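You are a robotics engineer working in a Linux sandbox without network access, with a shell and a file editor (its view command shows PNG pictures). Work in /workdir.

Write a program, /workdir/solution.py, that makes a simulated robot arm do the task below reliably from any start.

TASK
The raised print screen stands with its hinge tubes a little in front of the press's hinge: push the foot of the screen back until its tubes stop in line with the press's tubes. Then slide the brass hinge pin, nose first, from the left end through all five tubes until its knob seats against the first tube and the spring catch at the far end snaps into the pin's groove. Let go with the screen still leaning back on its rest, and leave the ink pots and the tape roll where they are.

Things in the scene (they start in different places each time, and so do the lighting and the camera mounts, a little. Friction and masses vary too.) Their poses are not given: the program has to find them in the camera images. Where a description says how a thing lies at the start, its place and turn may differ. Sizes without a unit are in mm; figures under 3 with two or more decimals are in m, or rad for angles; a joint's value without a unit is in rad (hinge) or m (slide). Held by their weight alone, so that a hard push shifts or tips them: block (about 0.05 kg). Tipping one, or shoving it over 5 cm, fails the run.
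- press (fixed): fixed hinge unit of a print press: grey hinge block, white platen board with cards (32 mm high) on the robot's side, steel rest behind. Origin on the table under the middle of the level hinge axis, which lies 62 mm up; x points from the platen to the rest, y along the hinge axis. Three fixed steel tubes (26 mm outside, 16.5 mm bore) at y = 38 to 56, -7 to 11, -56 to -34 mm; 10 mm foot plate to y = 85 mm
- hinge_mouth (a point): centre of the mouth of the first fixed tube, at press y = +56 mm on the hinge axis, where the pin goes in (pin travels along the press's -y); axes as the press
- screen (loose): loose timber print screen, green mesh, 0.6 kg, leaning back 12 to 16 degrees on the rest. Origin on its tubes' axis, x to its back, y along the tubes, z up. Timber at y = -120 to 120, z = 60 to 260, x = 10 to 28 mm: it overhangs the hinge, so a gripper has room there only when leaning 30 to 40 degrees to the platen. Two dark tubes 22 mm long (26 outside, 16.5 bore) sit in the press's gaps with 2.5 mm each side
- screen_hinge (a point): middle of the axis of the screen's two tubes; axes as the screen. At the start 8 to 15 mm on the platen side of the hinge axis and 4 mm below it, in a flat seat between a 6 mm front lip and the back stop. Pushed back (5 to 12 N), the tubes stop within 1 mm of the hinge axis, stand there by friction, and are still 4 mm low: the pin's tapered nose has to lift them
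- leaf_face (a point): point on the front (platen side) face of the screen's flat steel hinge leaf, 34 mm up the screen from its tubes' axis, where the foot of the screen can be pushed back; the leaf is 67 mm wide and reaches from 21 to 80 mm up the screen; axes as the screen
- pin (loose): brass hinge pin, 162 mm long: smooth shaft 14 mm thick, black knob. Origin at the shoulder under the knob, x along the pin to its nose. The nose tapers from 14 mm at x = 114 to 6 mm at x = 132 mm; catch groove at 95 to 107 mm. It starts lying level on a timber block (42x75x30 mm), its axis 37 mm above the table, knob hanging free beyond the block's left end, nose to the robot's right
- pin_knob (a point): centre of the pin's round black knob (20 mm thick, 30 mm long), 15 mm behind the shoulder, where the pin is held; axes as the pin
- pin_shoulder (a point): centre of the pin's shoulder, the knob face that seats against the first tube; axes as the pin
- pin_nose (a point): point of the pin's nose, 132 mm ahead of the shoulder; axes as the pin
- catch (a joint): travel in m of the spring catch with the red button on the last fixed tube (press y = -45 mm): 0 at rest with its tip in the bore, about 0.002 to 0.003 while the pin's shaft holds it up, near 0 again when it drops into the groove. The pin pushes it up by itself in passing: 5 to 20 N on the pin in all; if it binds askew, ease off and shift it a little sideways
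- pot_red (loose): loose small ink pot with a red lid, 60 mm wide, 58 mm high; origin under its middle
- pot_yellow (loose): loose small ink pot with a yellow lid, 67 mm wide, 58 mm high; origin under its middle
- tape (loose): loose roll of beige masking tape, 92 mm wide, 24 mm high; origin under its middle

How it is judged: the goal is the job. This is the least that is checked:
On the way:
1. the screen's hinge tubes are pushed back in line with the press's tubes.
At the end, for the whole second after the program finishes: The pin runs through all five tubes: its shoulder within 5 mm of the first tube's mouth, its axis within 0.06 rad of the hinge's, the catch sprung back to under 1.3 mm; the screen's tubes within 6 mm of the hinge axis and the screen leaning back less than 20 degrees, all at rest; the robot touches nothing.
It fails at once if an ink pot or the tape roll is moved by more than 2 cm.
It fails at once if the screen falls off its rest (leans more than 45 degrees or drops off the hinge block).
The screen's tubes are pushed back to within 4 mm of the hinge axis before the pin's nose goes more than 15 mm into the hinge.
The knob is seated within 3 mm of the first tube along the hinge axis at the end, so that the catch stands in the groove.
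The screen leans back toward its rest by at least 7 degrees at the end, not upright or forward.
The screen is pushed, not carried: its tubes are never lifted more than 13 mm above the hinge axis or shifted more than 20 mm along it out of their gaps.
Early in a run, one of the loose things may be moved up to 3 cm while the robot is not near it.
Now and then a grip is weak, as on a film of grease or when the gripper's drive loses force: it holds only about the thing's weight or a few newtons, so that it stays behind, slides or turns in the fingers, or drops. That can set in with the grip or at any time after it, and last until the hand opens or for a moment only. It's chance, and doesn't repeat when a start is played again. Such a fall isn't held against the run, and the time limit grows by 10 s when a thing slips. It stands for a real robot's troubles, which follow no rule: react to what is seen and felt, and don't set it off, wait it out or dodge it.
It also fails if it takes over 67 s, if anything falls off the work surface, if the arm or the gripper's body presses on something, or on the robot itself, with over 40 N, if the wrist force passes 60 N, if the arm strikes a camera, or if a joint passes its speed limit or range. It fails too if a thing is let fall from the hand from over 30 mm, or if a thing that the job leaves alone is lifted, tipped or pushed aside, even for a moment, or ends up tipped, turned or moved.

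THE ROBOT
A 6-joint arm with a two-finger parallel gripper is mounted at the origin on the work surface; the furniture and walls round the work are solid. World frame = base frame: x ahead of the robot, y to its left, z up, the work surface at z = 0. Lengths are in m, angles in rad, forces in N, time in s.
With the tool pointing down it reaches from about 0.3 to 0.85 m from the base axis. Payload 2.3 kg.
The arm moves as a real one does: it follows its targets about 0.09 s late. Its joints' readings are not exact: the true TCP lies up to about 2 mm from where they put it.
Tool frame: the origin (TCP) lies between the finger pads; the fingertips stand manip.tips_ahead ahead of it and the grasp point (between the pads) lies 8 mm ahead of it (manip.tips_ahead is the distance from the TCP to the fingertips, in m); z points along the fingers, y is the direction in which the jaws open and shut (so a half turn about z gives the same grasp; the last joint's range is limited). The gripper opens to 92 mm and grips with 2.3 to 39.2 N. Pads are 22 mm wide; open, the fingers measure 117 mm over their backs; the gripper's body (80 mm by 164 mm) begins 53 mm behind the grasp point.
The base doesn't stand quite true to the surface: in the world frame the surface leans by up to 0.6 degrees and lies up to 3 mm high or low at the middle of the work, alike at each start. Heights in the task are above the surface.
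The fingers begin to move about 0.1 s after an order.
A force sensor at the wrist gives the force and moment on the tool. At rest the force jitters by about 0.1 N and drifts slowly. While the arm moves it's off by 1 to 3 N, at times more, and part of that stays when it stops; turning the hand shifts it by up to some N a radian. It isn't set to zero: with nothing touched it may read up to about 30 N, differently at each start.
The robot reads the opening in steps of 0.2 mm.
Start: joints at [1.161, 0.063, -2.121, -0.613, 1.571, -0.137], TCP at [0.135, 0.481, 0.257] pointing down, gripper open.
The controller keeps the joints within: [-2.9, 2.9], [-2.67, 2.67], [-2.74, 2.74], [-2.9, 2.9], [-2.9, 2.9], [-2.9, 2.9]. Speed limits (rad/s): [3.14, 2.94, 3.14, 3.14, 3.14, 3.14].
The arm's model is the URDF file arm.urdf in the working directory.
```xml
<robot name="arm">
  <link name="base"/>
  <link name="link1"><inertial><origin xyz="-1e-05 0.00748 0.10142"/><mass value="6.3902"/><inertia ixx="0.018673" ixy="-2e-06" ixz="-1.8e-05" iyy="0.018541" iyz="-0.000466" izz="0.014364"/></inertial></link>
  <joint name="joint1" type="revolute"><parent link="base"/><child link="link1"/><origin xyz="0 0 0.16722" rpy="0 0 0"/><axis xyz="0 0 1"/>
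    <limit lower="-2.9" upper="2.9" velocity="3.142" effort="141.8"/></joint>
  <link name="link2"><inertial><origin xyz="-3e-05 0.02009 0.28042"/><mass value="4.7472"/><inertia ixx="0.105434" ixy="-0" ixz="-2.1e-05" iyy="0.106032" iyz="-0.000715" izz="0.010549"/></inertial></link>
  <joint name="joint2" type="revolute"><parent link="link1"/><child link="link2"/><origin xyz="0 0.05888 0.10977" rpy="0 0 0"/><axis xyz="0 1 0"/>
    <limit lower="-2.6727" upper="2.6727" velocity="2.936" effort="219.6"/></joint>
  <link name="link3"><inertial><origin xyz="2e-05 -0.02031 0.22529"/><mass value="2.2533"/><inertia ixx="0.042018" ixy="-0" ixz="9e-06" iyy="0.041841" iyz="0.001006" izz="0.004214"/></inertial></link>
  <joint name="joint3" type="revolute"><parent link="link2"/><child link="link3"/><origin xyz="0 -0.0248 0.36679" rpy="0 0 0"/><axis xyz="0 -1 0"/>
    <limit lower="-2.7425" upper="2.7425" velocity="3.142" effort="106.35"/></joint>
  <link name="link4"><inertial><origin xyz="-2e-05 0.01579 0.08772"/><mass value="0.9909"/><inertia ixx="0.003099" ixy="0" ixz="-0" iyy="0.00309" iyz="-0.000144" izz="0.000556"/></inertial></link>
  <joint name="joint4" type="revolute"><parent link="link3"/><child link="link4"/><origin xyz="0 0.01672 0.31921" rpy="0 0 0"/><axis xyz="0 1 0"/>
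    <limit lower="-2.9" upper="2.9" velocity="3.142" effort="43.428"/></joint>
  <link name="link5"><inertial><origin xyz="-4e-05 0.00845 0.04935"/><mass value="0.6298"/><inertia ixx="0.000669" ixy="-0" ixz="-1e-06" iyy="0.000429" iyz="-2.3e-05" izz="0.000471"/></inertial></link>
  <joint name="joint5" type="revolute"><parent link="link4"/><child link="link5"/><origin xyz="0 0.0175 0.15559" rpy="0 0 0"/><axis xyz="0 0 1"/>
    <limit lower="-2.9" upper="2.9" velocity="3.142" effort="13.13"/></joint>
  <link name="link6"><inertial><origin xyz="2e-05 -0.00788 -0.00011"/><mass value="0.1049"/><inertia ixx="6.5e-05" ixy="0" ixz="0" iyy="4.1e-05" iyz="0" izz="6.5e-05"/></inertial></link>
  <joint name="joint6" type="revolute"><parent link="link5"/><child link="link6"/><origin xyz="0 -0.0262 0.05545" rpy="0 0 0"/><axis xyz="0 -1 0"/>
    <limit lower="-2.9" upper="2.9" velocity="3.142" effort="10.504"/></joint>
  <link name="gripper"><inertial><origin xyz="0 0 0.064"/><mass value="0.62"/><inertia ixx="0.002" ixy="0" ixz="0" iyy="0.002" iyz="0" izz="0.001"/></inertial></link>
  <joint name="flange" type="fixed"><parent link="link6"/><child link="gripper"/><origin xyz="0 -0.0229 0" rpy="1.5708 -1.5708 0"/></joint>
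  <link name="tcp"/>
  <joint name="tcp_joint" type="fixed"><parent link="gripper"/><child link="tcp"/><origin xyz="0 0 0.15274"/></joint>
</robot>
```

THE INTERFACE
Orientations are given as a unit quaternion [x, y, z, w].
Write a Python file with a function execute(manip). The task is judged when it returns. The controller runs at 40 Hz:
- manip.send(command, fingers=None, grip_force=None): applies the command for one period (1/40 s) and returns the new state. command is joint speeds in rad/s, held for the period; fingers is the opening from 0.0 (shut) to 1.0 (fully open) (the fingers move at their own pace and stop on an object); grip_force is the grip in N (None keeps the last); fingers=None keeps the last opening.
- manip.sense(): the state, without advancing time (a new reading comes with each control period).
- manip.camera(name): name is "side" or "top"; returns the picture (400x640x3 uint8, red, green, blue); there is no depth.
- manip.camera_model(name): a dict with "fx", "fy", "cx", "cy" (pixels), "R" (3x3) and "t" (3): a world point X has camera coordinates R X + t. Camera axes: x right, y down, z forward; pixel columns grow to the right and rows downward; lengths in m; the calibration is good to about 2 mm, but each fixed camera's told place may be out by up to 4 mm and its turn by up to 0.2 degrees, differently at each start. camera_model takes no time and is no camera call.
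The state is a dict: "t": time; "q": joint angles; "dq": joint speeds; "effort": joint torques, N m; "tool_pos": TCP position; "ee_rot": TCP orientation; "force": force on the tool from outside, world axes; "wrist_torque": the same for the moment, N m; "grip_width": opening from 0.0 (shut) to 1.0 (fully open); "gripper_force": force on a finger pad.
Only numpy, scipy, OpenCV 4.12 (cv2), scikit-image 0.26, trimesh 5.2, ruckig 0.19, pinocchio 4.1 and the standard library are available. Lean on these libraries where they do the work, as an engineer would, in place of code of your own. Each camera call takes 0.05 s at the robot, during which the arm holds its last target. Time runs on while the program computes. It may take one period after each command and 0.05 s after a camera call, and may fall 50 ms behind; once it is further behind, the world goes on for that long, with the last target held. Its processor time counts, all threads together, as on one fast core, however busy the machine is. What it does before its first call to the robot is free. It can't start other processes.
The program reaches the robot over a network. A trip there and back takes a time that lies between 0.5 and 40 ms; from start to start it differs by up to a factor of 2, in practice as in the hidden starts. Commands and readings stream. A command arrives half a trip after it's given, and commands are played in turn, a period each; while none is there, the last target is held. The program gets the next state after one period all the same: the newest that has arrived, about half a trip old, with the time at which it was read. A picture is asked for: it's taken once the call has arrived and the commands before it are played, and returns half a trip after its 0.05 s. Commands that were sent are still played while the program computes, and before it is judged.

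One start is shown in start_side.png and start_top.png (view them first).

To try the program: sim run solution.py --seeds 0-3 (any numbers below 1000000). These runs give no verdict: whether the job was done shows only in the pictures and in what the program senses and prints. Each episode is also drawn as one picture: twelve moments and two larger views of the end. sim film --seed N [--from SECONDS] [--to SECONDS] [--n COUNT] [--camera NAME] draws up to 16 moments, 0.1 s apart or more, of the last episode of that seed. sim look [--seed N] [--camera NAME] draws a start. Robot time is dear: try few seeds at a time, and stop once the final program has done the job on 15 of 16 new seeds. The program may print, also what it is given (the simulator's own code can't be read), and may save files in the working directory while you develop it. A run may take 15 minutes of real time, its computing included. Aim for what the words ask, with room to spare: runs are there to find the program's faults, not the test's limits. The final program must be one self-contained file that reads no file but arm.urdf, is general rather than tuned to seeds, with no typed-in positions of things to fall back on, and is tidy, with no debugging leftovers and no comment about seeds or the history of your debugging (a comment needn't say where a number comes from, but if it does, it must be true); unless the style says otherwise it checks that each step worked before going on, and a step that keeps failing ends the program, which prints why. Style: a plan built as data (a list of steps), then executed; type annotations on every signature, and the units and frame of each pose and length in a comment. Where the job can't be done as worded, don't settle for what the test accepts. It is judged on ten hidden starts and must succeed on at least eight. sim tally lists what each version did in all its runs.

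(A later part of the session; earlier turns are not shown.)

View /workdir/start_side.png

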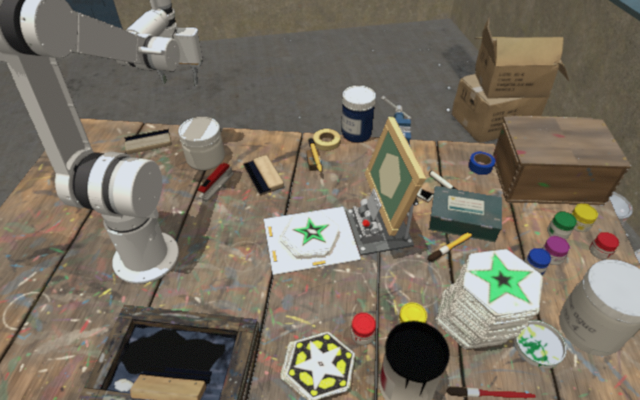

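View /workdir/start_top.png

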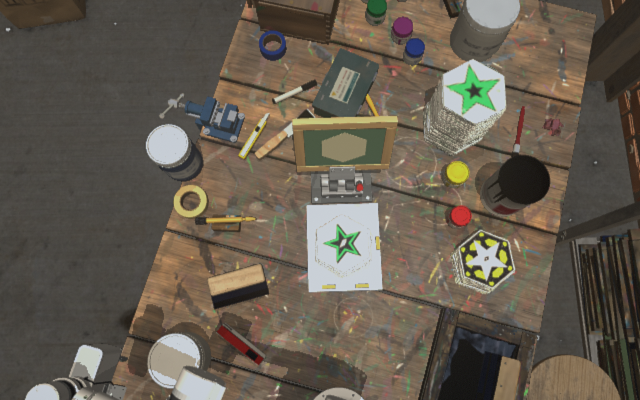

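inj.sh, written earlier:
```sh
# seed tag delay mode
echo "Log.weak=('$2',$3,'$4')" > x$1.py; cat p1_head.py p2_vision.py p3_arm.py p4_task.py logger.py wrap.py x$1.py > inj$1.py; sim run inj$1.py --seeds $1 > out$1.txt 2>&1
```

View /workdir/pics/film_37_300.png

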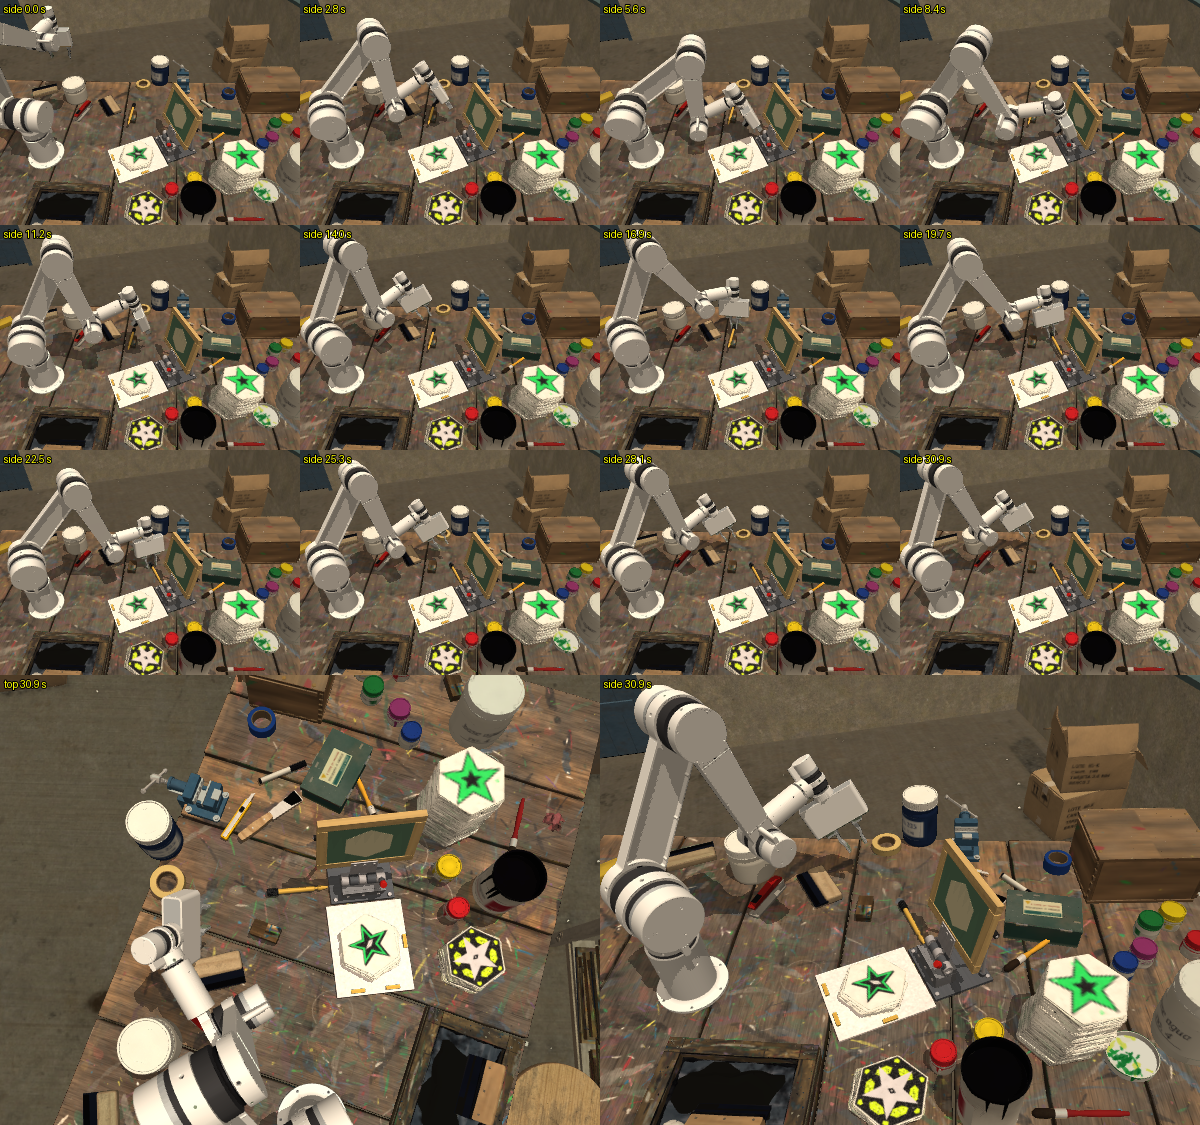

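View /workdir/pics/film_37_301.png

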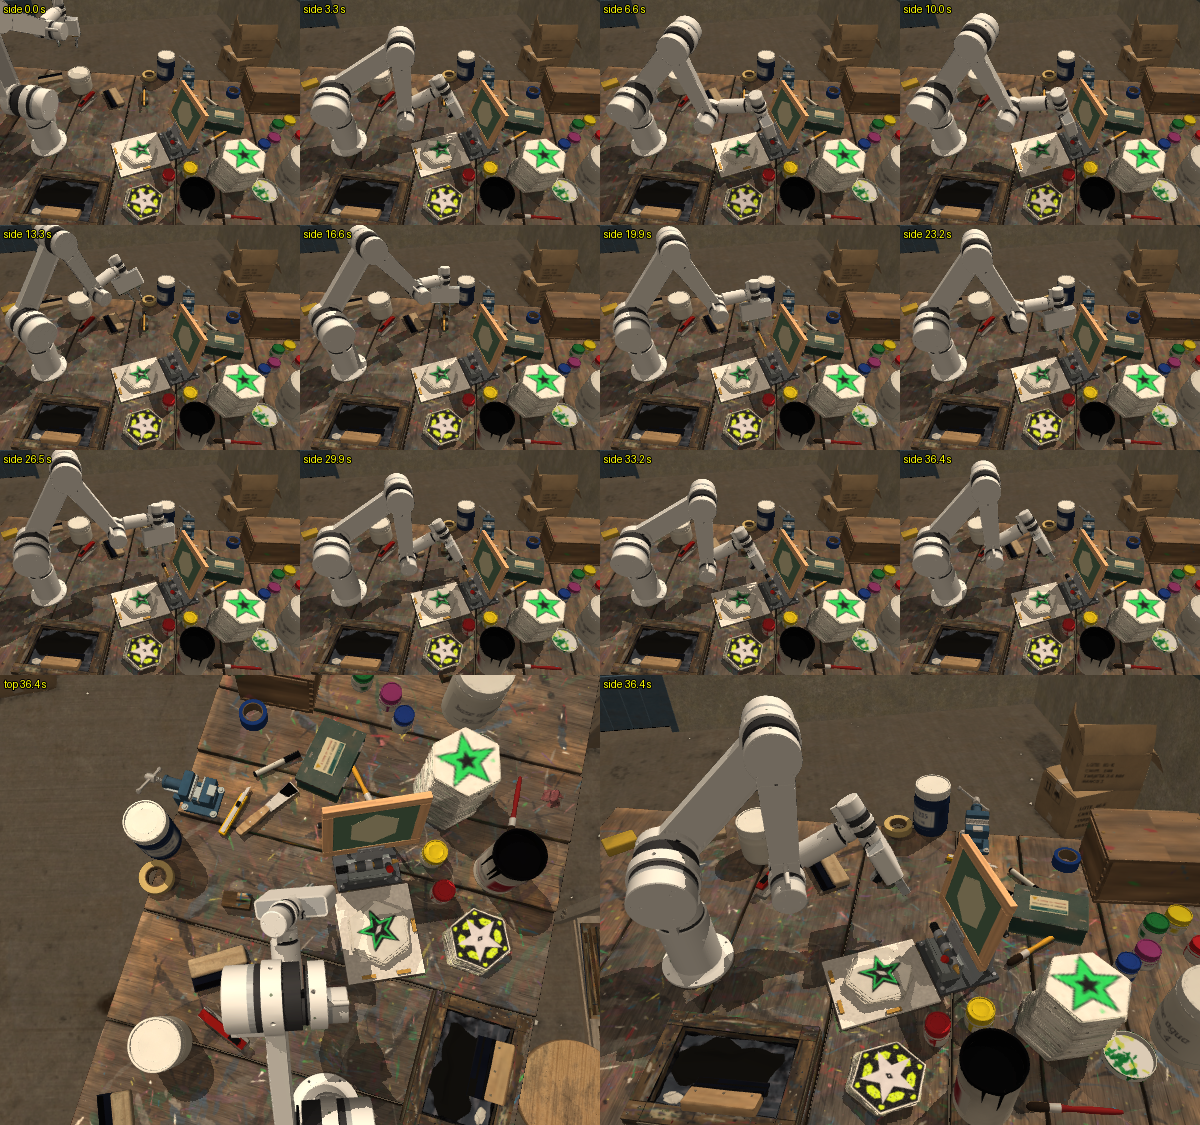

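```bash
cd /workdir && sim film --seed 300 --from 17 --to 25 --n 12 --camera side; sim film --seed 300 --from 30 --to 30.8 --n 1 --camera top; sim film --seed 300 --from 30 --to 30.8 --n 1 --camera side; ls -t pics | head -4; cat inj.sh logger.py wrap.py; ls
```

```text
picture: /workdir/pics/part_2_300.png
picture: /workdir/pics/part_3_300.png
picture: /workdir/pics/part_4_300.png
part_4_300.png
part_3_300.png
part_2_300.png
film_37_303.png
# seed tag delay mode
echo "Log.weak=('$2',$3,'$4')" > x$1.py; cat p1_head.py p2_vision.py p3_arm.py p4_task.py logger.py wrap.py x$1.py > inj$1.py; sim run inj$1.py --seeds $1 > out$1.txt 2>&1

import pickle,time as _t
class Log:
    def __init__(s,m): s.m=m; s.S=[]; s.I=[]; s.tips_ahead=m.tips_ahead; s.tag=''; s.extra={}
    def send(s,c,**k):
        w=getattr(s,'weak',None)
        if w:
            t=s.m.sense()['t']
            if s.tag==w[0] and not hasattr(s,'t0'): s.t0=t
            if hasattr(s,'t0') and t-s.t0>=w[1]:
                if (k.get('fingers') or 0)>0: s.weak=None
                elif w[2]=='weak': k['grip_force']=2.3
                elif w[2]=='blink': k['grip_force']=2.3 if t-s.t0<w[1]+.3 else 39
                else: k['fingers']=.27 if t-s.t0<w[1]+.4 else 0.
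        r=s.m.send(c,**k); s.S.append(dict(r,cmd=np.array(c),tag=s.tag)); return r
    def sense(s): return s.m.sense()
    def camera(s,n):
        i=s.m.camera(n); s.I.append((n,s.m.sense()['t'],i,s.tag,s.m.sense()['q'])); return i
    def camera_model(s,n): return s.m.camera_model(n)
    def dump(s):
        n=f'data/run_{_t.time():.3f}.pk'; print('log',n)
        pickle.dump(dict(S=s.S,I=s.I,M={c:s.m.camera_model(c) for c in('top','side')},extra=s.extra),open(n,'wb'))
np.set_printoptions(precision=2,suppress=True,linewidth=170)
_ex=execute
def execute(m):
    m=Log(m)
    try: _ex(m)
    finally: m.dump()
__pycache__
an.py
an2.py
an3.py
an4.py
an5.py
arm.urdf
build.sh
c2.py
cal.py
cap.py
caps.py
col.py
crops.py
data
dev.py
dev26.py
dev34.py
dev42.py
dist.py
dry.py
ex1.py
ex2.py
geo.py
idn.py
inj.sh
inj200.py
inj201.py
inj202.py
inj203.py
k.py
ld.py
lg.py
logger.py
map.py
mk.sh
occ.py
out200.txt
out201.txt
out202.txt
out203.txt
p1_head.py
p2_vision.py
p3_arm.py
p4_task.py
pics
pk.py
rect.py
solution.py
start_side.png
start_top.png
t2.py
tv.py
wrap.py
x.py
x200.py
x201.py
x202.py
x203.py
```

View /workdir/pics/part_2_300.png

View /workdir/pics/part_3_300.png

View /workdir/pics/part_4_300.png

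```bash
cd /workdir && cat an4.py crops.py; grep -n DBG p*.py; ls -la data | tail -30
```

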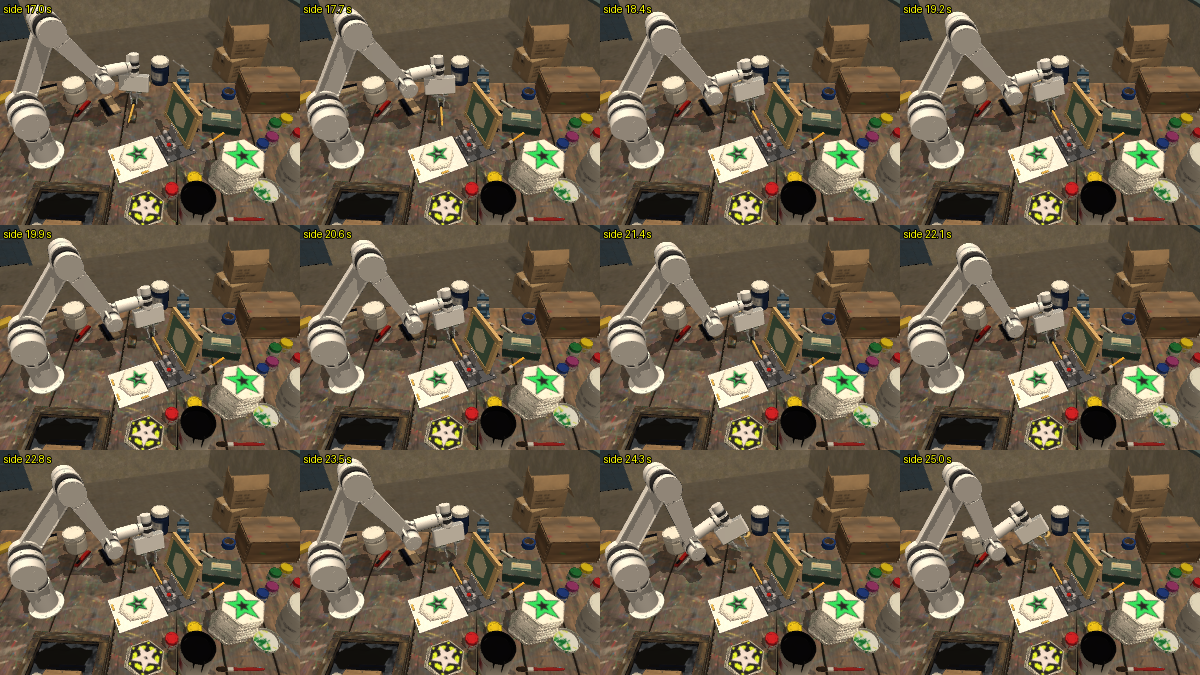

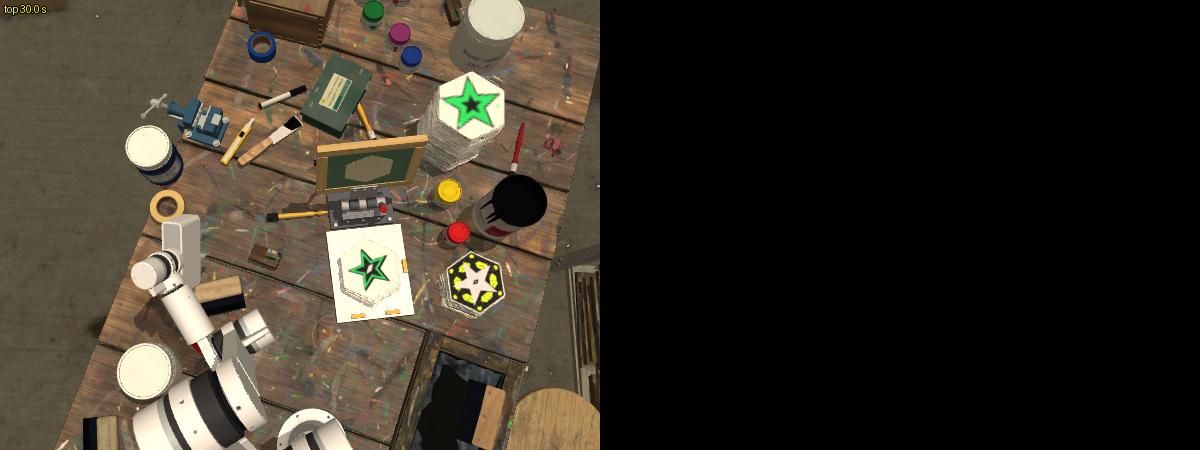

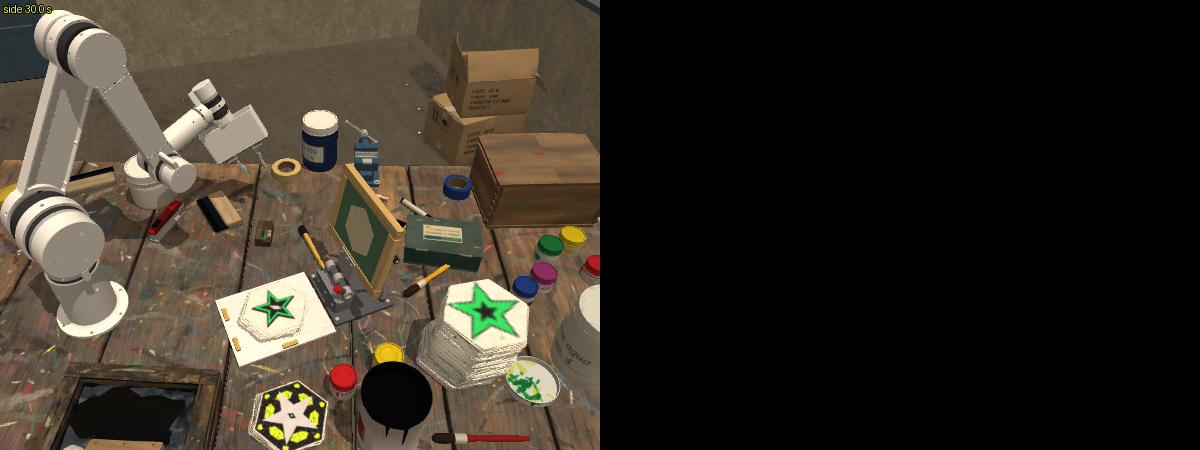

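```text
import glob
from crops import *
for f in sorted(glob.glob('data/run_*'))[3:] if len(sys.argv)<2 else sys.argv[1:]:
    L=pickle.load(open(f,'rb')); P,poses=fit_press(views(L,0)); print('\n',f)
    for i in range(len(L['I'])//2):
        V=[replace(v,pose=p) for v,p in zip(views(L,i),poses)]; V[1]=replace(V[1],blinds=tuple(place(P,c) for c in BLINDS)); tag=L['I'][2*i][3]
        print(i,tag,end='')
        try: mesh_shortfall(V[0],P)
        except StepFailed as e: print(e,end='')
        h=pin_in_hinge(V,P)
        if h: print(' hang',place(P.inverse(),h.shoulder)*1e3,end='')
        print(' runs',[round(brass_run(v,P,MOUTH_Y,.22)*1e3,1) for v in V],end='')
        if tag[:4] in('surv','loca','aim','gras','hove'):
            try: p=find_pin(V,() if tag=='aim' else (ON_BLOCK,ON_TABLE)); print(place(P.inverse(),[p.shoulder,p.at(.132)]).ravel()*1e3,end='')
            except StepFailed as e: print(e,end='')
        print()
import sys,pickle
from tv import *
def views(L,i):
    return [View(np.array([L['M'][c]['fx'],L['M'][c]['fy']]),np.array([L['M'][c]['cx'],L['M'][c]['cy']]),SE3(L['M'][c]['R'],L['M'][c]['t']),L['I'][2*i+k][2].astype(np.float32)) for k,c in enumerate(('top','side'))]
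if __name__=='__main__':
    L=pickle.load(open(sys.argv[1],'rb')); P,poses=fit_press(views(L,0)); rows=[]
    idx=[int(a) for a in sys.argv[2:]] or range(1,len(L['I'])//2)
    for i in idx:
        r=[]
        for v,w in zip(views(L,i),(170,100)):
            c=v.project(place(P,[0,.12,.06])).astype(int); r.append(cv2.resize(v.rgb[c[1]-50:c[1]+50,c[0]-w//2:c[0]+w//2,::-1],None,fx=3.5,fy=3.5,interpolation=cv2.INTER_CUBIC))
        r=np.clip(np.hstack(r),0,255).astype(np.uint8); cv2.putText(r,'%d %s %.1f'%(i,L['I'][2*i][3],L['I'][2*i][1]),(5,20),0,.7,(0,255,255),2); rows.append(r)
    if len(rows)%2: rows.append(rows[0]*0)
    cv2.imwrite('/tmp/a.png',np.vstack([np.hstack(rows[i:i+2]) for i in range(0,len(rows),2)]))
p2_vision.py:255:                print(' [thr', threshold, 'match %.2f misfit %.3f]' % (match, misfit), end='')  #DBG
p2_vision.py:308:    print(' mesh', np.array(shortfalls) * 1e3, end='')  #DBG
p4_task.py:128:        self.button = button_pixel(views[0], self.press); mesh_shortfall(views[0], self.press)  #DBG
p4_task.py:129:        print('  press', self.press.translation * 1e3, np.degrees(pino.log3(self.press.rotation))[2].round(1), 'pin', self.pin.shoulder * 1e3)  #DBG
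p4_task.py:139:        print('  mouth', self.in_press(self.right_edge) * 1e3)  #DBG
p4_task.py:149:        print('  leaf stop', self.in_press(self.front_edge) * 1e3)  #DBG
p4_task.py:169:                print('  pin', self.pin.shoulder * 1e3, self.pin.at(PIN_LENGTH) * 1e3)  #DBG
p4_task.py:201:        print('  lift match %.2f' % match, (seen - expected)[:, 2] * 1e3)  #DBG
p4_task.py:214:            print('  held err', errors.ravel() * 1e3, 'open %.1f' % (self.arm.opening * 1e3))  #DBG
p4_task.py:232:            print('  feel', blocked, '%.1f' % (self.nose_gap() * 1e3), end='')  #DBG
p4_task.py:239:        print('  thread travel %.1f side %.1f top %.1f kin %.1f' % tuple(1e3 * np.array([travel, PIN_LENGTH - shown, PIN_LENGTH - brass_run(top, self.press, MOUTH_Y, 0.22), -self.nose_gap()])))  #DBG
p4_task.py:248:        print('  released', None if pin is None else place(self.press.inverse(), pin.shoulder) * 1e3)  #DBG
p4_task.py:267:            print('  home', shown, round(askew * 1e3, 1), stopped, self.in_press(self.right_edge) * 1e3)  #DBG
p4_task.py:279:        print('  nose', nose, 'gap', bare, 'button', button_pixel(top, self.press) - self.button)  #DBG
p4_task.py:348:        M = step.action.__self__.manip; M.tag = step.name; print('%.1f' % M.sense()['t'], step.name, end='')  #DBG
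-rw-r--r-- 1 agent agent  4609521 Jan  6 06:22 cap_1799216572.412.pkl
-rw-r--r-- 1 agent agent  4609521 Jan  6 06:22 cap_1799216572.435.pkl
-rw-r--r-- 1 agent agent  4609521 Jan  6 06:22 cap_1799216572.488.pkl
-rw-r--r-- 1 agent agent  4609521 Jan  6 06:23 cap_1799216598.864.pkl
-rw-r--r-- 1 agent agent  4609521 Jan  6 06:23 cap_1799216598.878.pkl
-rw-r--r-- 1 agent agent  4609521 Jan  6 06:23 cap_1799216599.011.pkl
-rw-r--r-- 1 agent agent  4609521 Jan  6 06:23 cap_1799216601.529.pkl
-rw-r--r-- 1 agent agent  4609521 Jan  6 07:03 cap_1799219000.950.pkl
-rw-r--r-- 1 agent agent  4609521 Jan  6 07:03 cap_1799219016.643.pkl
-rw-r--r-- 1 agent agent  4609521 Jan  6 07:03 cap_1799219038.954.pkl
-rw-r--r-- 1 agent agent     1808 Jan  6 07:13 dist.npy
-rw-r--r-- 1 agent agent     1402 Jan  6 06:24 poses.pk
-rw-r--r-- 1 agent agent  2045949 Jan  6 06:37 run_1799217438.817.pk
-rw-r--r-- 1 agent agent  2048929 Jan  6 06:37 run_1799217438.908.pk
-rw-r--r-- 1 agent agent  2044757 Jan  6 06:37 run_1799217440.165.pk
-rw-r--r-- 1 agent agent  8054190 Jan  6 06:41 run_1799217703.743.pk
-rw-r--r-- 1 agent agent 13067863 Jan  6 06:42 run_1799217757.071.pk
-rw-r--r-- 1 agent agent 24348934 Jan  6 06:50 run_1799218248.053.pk
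-rw-r--r-- 1 agent agent 14610740 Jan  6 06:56 run_1799218567.421.pk
-rw-r--r-- 1 agent agent 18398020 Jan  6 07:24 run_1799220259.977.pk
-rw-r--r-- 1 agent agent  1932227 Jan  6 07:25 run_1799220319.703.pk
-rw-r--r-- 1 agent agent 16328844 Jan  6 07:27 run_1799220451.592.pk
-rw-r--r-- 1 agent agent 17752490 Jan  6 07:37 run_1799221022.803.pk
-rw-r--r-- 1 agent agent 17797786 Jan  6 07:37 run_1799221031.186.pk
-rw-r--r-- 1 agent agent 17818655 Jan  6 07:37 run_1799221031.432.pk
-rw-r--r-- 1 agent agent 27356557 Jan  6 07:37 run_1799221060.955.pk
-rw-r--r-- 1 agent agent 19521259 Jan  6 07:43 run_1799221399.492.pk
-rw-r--r-- 1 agent agent 21099290 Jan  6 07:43 run_1799221426.655.pk
-rw-r--r-- 1 agent agent 24357875 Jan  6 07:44 run_1799221441.932.pk
-rw-r--r-- 1 agent agent 27706463 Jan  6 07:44 run_1799221467.619.pk
```

```bash
cd /workdir && sh inj.sh 300 carry 0.6 weak; cat out300.txt
```

```text
seed 300: ran (44.44 s, 0.19 s of it while the program computed)
  peaks (forces smoothed over 0.04 s; joint_speed as a share of its limit): {'wrist_N': 28.05, 'joint_speed': 0.71}
  printed:
    0.0 survey [thr 0.64 match 0.74 misfit 0.107] mesh [8.  7.5]  press [ 595.02 -117.86    1.12] 7.8 pin [476.55 179.81  36.45]
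    0.7 touch the hinge  mouth [-1.65 56.56 62.36]
    5.2 push the screen  leaf stop [17.36 -0.15 98.44]
    10.8 check the screen mesh [0. 0.]13.3 locate the pin [thr 0.64 match 0.75 misfit 0.105]  pin [479.35 180.72  36.47] [427.05  59.52  36.95]
    13.8 grasp16.3 lift  lift match 0.77 [ 4.29 -1.29]
    17.2 carry18.2 aim [thr 0.64 match 0.40 misfit 0.340] [thr 0.54 match 0.65 misfit 0.146]  held err [  0.36  -9.57   6.62   8.07  30.88 -87.1 ] open 20.0
    aim: the pin has slipped in the fingers
    23.4 locate the pin [thr 0.64 match 0.50 misfit 0.143]  pin [567.55  97.23  26.87] [600.56  -2.39 -53.19]
    24.7 graspgrasp: the pin lies where the hand has no room for it
    25.6 locate the pin [thr 0.64 match 0.78 misfit 0.153]  pin [570.95 103.38   9.87] [588.1  -27.47   7.01]
    26.8 grasp31.6 lift  lift match 0.78 [ 1.58 -0.61]
    32.8 carry33.1 aim [thr 0.64 match 0.62 misfit 0.166]  held err [ -3.06  -5.86  25.91  13.81  26.13 -55.35] open 19.3
    aim: the pin has slipped in the fingers
    38.4 locate the pin [thr 0.64 match 0.50 misfit 0.139]  pin [567.82  99.26  24.22] [599.69  -2.75 -53.24]
    40.2 graspgrasp: the pin lies where the hand has no room for it
    41.1 locate the pin [thr 0.64 match 0.50 misfit 0.137]  pin [567.75  99.28  24.33] [599.63  -2.75 -53.12]
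    42.2 graspgrasp: the pin lies where the hand has no room for it
    Gave up: 'grasp' failed 3 times: the pin lies where the hand has no room for it
    log data/run_1799222072.199.pk
seed 300 drawn, picture: /workdir/pics/film_38_300.png
1 run
```

```bash
cd /workdir && cat tv.py; python3 an4.py data/run_1799222072.199.pk; python3 crops.py data/run_1799222072.199.pk 4 5 6 7 8 9 10 11
```

View /tmp/a.png

```text
import time,sys,types
from ld import *
np.set_printoptions(precision=1,suppress=True,linewidth=170)
exec(open('p1_head.py').read()+open('p2_vision.py').read())
def mk(d,c):
    m=d[c+'_m']; return View(np.array([m['fx'],m['fy']]),np.array([m['cx'],m['cy']]),SE3(m['R'],m['t']),d[c][0].astype(np.float32))
if __name__=='__main__':
  _l=least_squares
  def least_squares(*a,**k):
    r=_l(*a,**k)
    if k.get('x_scale')=='jac': print('med %.2f'%np.median(abs(r.fun)),'trim',r.fun[:12],r.fun[108:110]*.2,r.fun[206:]*.2)
    return r
  for d in load():
    v=[mk(d,'top'),mk(d,'side')]; t=time.process_time()
    P,poses=fit_press(v); t1=time.process_time(); v=[replace(a,pose=p) for a,p in zip(v,poses)]
    try: a=find_pin(v,(ON_BLOCK,ON_TABLE)); t2=time.process_time(); b=find_pin(v)
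    except StepFailed as e: print(e); continue
    print('\n ',P.translation*1e3,np.degrees(pino.log3(P.rotation)[2]).round(2),'pin',a.shoulder*1e3,'free-block: shoulder',(b.shoulder-a.shoulder)*1e3,'nose',(b.at(.132)-a.at(.132))*1e3,'t',np.diff([t,t1,t2]))

 data/run_1799222072.199.pk
0 survey mesh [8.  7.5] runs [0.0, 0.0] [thr 0.64 match 0.75 misfit 0.107][ -77.   310.7   37.5 -145.2  197.7   37.2]
1 survey mesh [8.  7.5] runs [0.0, 0.0] [thr 0.64 match 0.74 misfit 0.107][ -77.   310.7   37.5 -145.2  197.7   37.1]
2 check the screen mesh [0. 0.] runs [0.0, 0.0]
3 locate the pin mesh [0. 0.] runs [0.0, 0.0] [thr 0.64 match 0.75 misfit 0.105][ -77.   310.7   37.5 -145.2  197.7   37.2]
4 lift mesh [0. 0.] runs [0.0, 0.0]
5 aim mesh [0. 0.] runs [0.0, 0.0] [thr 0.64 match 0.40 misfit 0.340] [thr 0.54 match 0.65 misfit 0.146][ -0.9 213.   67.5  12.2 120.6 -26. ]
6 locate the pin mesh [ 0.  -0.5] runs [0.0, 0.0] [thr 0.64 match 0.50 misfit 0.143][ -0.9 216.1  27.3  18.3 113.5 -53.5]
7 locate the pin mesh [ 0.  -0.5] runs [0.0, 0.0] [thr 0.64 match 0.78 misfit 0.153][  3.3 221.8  10.3   2.5  89.9   6.5]
8 lift mesh [0. 0.] runs [0.0, 163.5]
9 aim mesh [0. 0.] runs [0.0, 0.0] [thr 0.64 match 0.62 misfit 0.166][ -4.1 217.8  86.8  17.1 115.8   5.8]
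10 locate the pin mesh [0. 0.] runs [0.0, 0.0] [thr 0.64 match 0.50 misfit 0.139][ -0.4 218.1  24.6  17.4 113.2 -53.6]
11 locate the pin mesh [0. 0.] runs [0.0, 0.0] [thr 0.64 match 0.50 misfit 0.137][ -0.4 218.1  24.7  17.3 113.2 -53.4]
```

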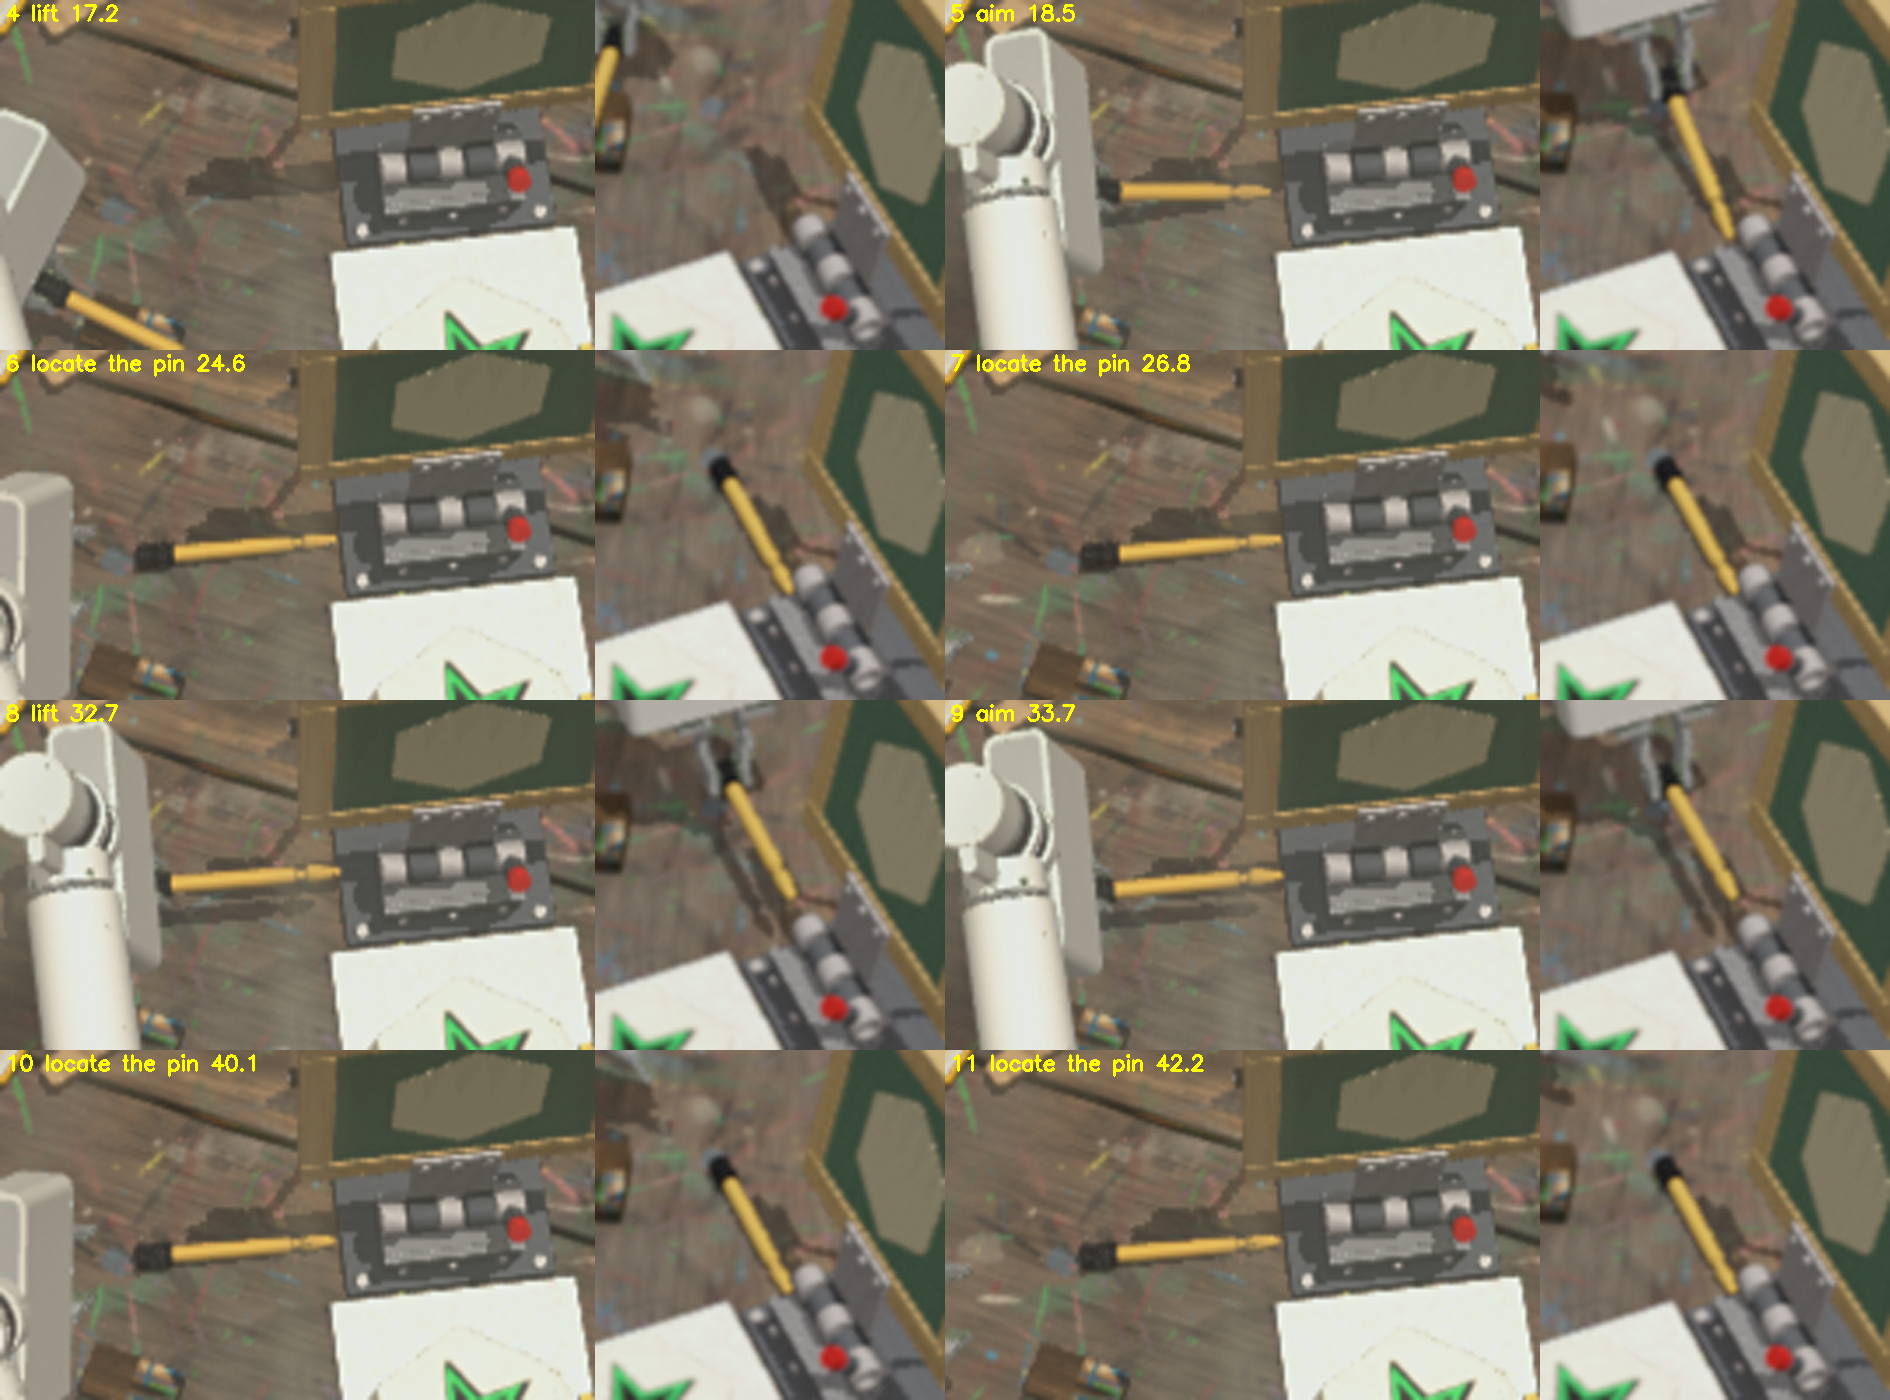

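```bash
cd /workdir && cat > an6.py <<'E'
from crops import *
L=pickle.load(open('data/run_1799222072.199.pk','rb')); P,poses=fit_press(views(L,0))
rows=[]
for i in (5,6,7,9):
    V=[replace(v,pose=p) for v,p in zip(views(L,i),poses)]; V[1]=replace(V[1],blinds=tuple(place(P,c) for c in BLINDS))
    b=[v.brass() for v in V]
    for th in (.74,.64,.54,.45):
        for bar in shaft_bars(V[0],b[0]>th):
            e,m,r=raise_bar(V,b[1],bar)
            if m>.3:
                print(i,th,'len',np.linalg.norm(np.subtract(*V[0].lift(bar,.037)))*1e3,'match %.2f'%m,place(P.inverse(),e).ravel()*1e3)
                if th==.64:
                    d=unit(bar[1]-bar[0]); s=np.arange(-5,70)[:,None]
                    print((np.max([sample(b[0],bar[0]+s*d+k*d[::-1]*(-1,1)) for k in(-1,0,1)],axis=0)*100).astype(int))
    c=V[0].project(place(P,[0,.15,.06])).astype(int)
    rows.append(cv2.resize(np.clip(b[0][c[1]-20:c[1]+20,c[0]-50:c[0]+50]*255,0,255).astype(np.uint8),None,fx=7,fy=7,interpolation=0))
cv2.imwrite('/tmp/a.png',np.vstack(rows))
E
python3 an6.py
```

View /tmp/a.png

```text
5 0.74 len 84.5383534914527 match 0.38 [300.2 -30.1  13.  215.2 -53.   19. ]
5 0.64 len 84.83853546870776 match 0.40 [306.1 -33.    1.  213.7 -51.7  22. ]
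[-34 -36 -35 -34 -18  68 111 119 121 118 117 119 118 118 118 117 117 113 112 112 114 115 115 115 116 115 115 112 112 110 110 111 104  68   7 -13 -14 -14 -14 -14 -14  -9
  18  42  43  43  42  42  41  39  36  31  31  30  28  11  -8 -17 -17 -13   0   6   7   8   8   8   7   7   7   7   7   7   7   7   6]
5 0.54 len 93.12161187029035 match 0.65 [ -6.5 217.1  94.    5.8 123.1   1. ]
5 0.54 len 86.28382840567569 match 0.41 [306.  -32.8   1.  212.3 -52.2  22. ]
5 0.45 len 118.15924246756457 match 0.78 [  2.3 217.5  58.    2.3  97.8   4. ]
5 0.45 len 86.03157961965131 match 0.39 [300.1 -29.6  13.  213.6 -52.7  19. ]
6 0.74 len 79.84669547363492 match 0.39 [  6.4 219.3   1.  -18.4 142.  100. ]
6 0.74 len 84.8355494586343 match 0.37 [306.  -32.6   1.  214.8 -51.8  19. ]
6 0.64 len 91.2292675024499 match 0.50 [-16.  218.5  91.    4.7 126.    1. ]
[-12 -14 -15 -17  14  63  81  81  81  81  82  82  82  83  82  81  80  80  80  81  82  81  81  81  81  80  80  80  79  80  80  79  78  78  74  72  71  68  63  58  60  56
  54  62  65  65  66  68  68  70  72  50  -1 -27 -30 -30 -30 -27 -27 -27 -27 -27 -27 -24 -22 -23 -21 -21 -21 -22 -23 -23 -24 -24 -24]
6 0.64 len 86.36263054477229 match 0.41 [306.1 -32.9   1.  212.2 -52.   22. ]
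[-35 -36 -36 -34 -19  64 108 119 121 118 116 117 117 117 119 116 115 113 111 112 113 115 114 116 117 115 114 111 111 110 109 111 105  67   8 -13 -14 -13 -14 -14 -14 -10
  19  42  43  43  42  41  41  40  35  31  31  31  29  11 -10 -18 -17 -14   0   4   8   7   7   7   8   7   7   6   7   7   7   7   7]
6 0.54 len 127.37705890076889 match 0.80 [  1.8 219.3  19.    2.1  88.9   1. ]
6 0.54 len 86.28382840567569 match 0.40 [306.  -32.8   1.  212.3 -52.2  22. ]
6 0.45 len 127.82100499651996 match 0.80 [  1.8 219.7  16.    4.5  88.7   1. ]
6 0.45 len 86.03157961965131 match 0.39 [300.1 -29.6  13.  213.6 -52.7  19. ]
7 0.74 len 82.65473920204425 match 0.39 [  6.3 219.6   1.  -18.6 139.7 103. ]
7 0.74 len 84.8355494586343 match 0.37 [306.  -32.6   1.  213.6 -51.3  22. ]
7 0.64 len 127.48478024673382 match 0.79 [  1.3 219.4  19.    3.5  88.8   1. ]
[-10 -13 -14 -16  14  64  83  83  83  83  83  82  83  82  83  83  81  80  81  82  82  82  82  82  82  82  81  80  80  79  79  79  78  76  74  73  71  68  63  59  59  55
  53  60  64  66  66  68  68  69  70  46  -2 -26 -31 -31 -30 -27 -26 -26 -27 -28 -27 -25 -23 -22 -21 -21 -21 -22 -23 -24 -25 -25 -26]
7 0.64 len 86.57780938740366 match 0.39 [306.1 -32.9   1.  213.  -51.5  19. ]
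[-34 -34 -35 -33 -19  64 108 116 120 120 117 117 117 117 118 117 116 114 110 114 114 114 115 114 116 114 114 111 110 112 113 111 105  69  15 -11 -14 -14 -13 -14 -13  -9
  26  40  42  43  42  42  42  38  34  31  31  29  28   1 -16 -15 -16  -9   1   5   7   7   8   7   7   6   7   7   6   7   8   7   7]
7 0.54 len 127.37493257116833 match 0.79 [  1.7 219.3  19.    2.   88.9   1. ]
7 0.54 len 86.28382840567569 match 0.40 [306.  -32.8   1.  212.3 -52.2  22. ]
7 0.45 len 127.77629023188575 match 0.79 [  1.9 219.7  16.    3.9  88.8   1. ]
7 0.45 len 86.03157961965131 match 0.39 [300.1 -29.6  13.  213.6 -52.7  19. ]
9 0.74 len 80.02058609126907 match 0.60 [ -7.8 219.6 106.   16.8 139.    4. ]
9 0.74 len 84.8355494586343 match 0.37 [300.5 -30.6  13.  214.8 -51.8  19. ]
9 0.64 len 94.1115375357726 match 0.62 [ -3.3 220.   88.   16.6 124.6   1. ]
[-19 -20 -22  -9  31  66  77  78  78  78  78  78  78  77  77  77  78  78  78  78  79  79  79  79  78  78  78  78  77  77  76  76  76  75  73  70  68  66  64  61  55  55
  52  48  55  60  61  62  64  66  67  69  60  19 -21 -26 -26 -26 -26 -27 -26 -27 -26 -25 -22 -23 -23 -23 -23 -23 -23 -23 -24 -26 -30]
9 0.64 len 86.57780938740366 match 0.39 [306.1 -32.9   1.  213.  -51.5  19. ]
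[-35 -34 -35 -34 -19  64 109 117 121 119 118 118 117 117 118 118 116 114 112 114 115 114 113 114 116 114 113 111 109 114 111 111 105  68  15 -11 -14 -13 -13 -13 -14  -9
  25  41  43  42  42  42  41  39  35  31  30  30  27   1 -14 -17 -16  -8   2   6   6   7   8   8   7   7   7   6   7   7   7   8   7]
9 0.54 len 132.7477999097808 match 0.75 [  1.5 222.5  67.    1.6  92.   58. ]
9 0.54 len 86.35959190057014 match 0.37 [305.9 -32.5   1.  212.1 -51.5  22. ]
9 0.45 len 135.28405498297562 match 0.76 [  1.7 222.5  67.   -0.2  90.1  64. ]
9 0.45 len 86.03157961965131 match 0.39 [300.1 -29.6  13.  213.6 -52.7  19. ]
```

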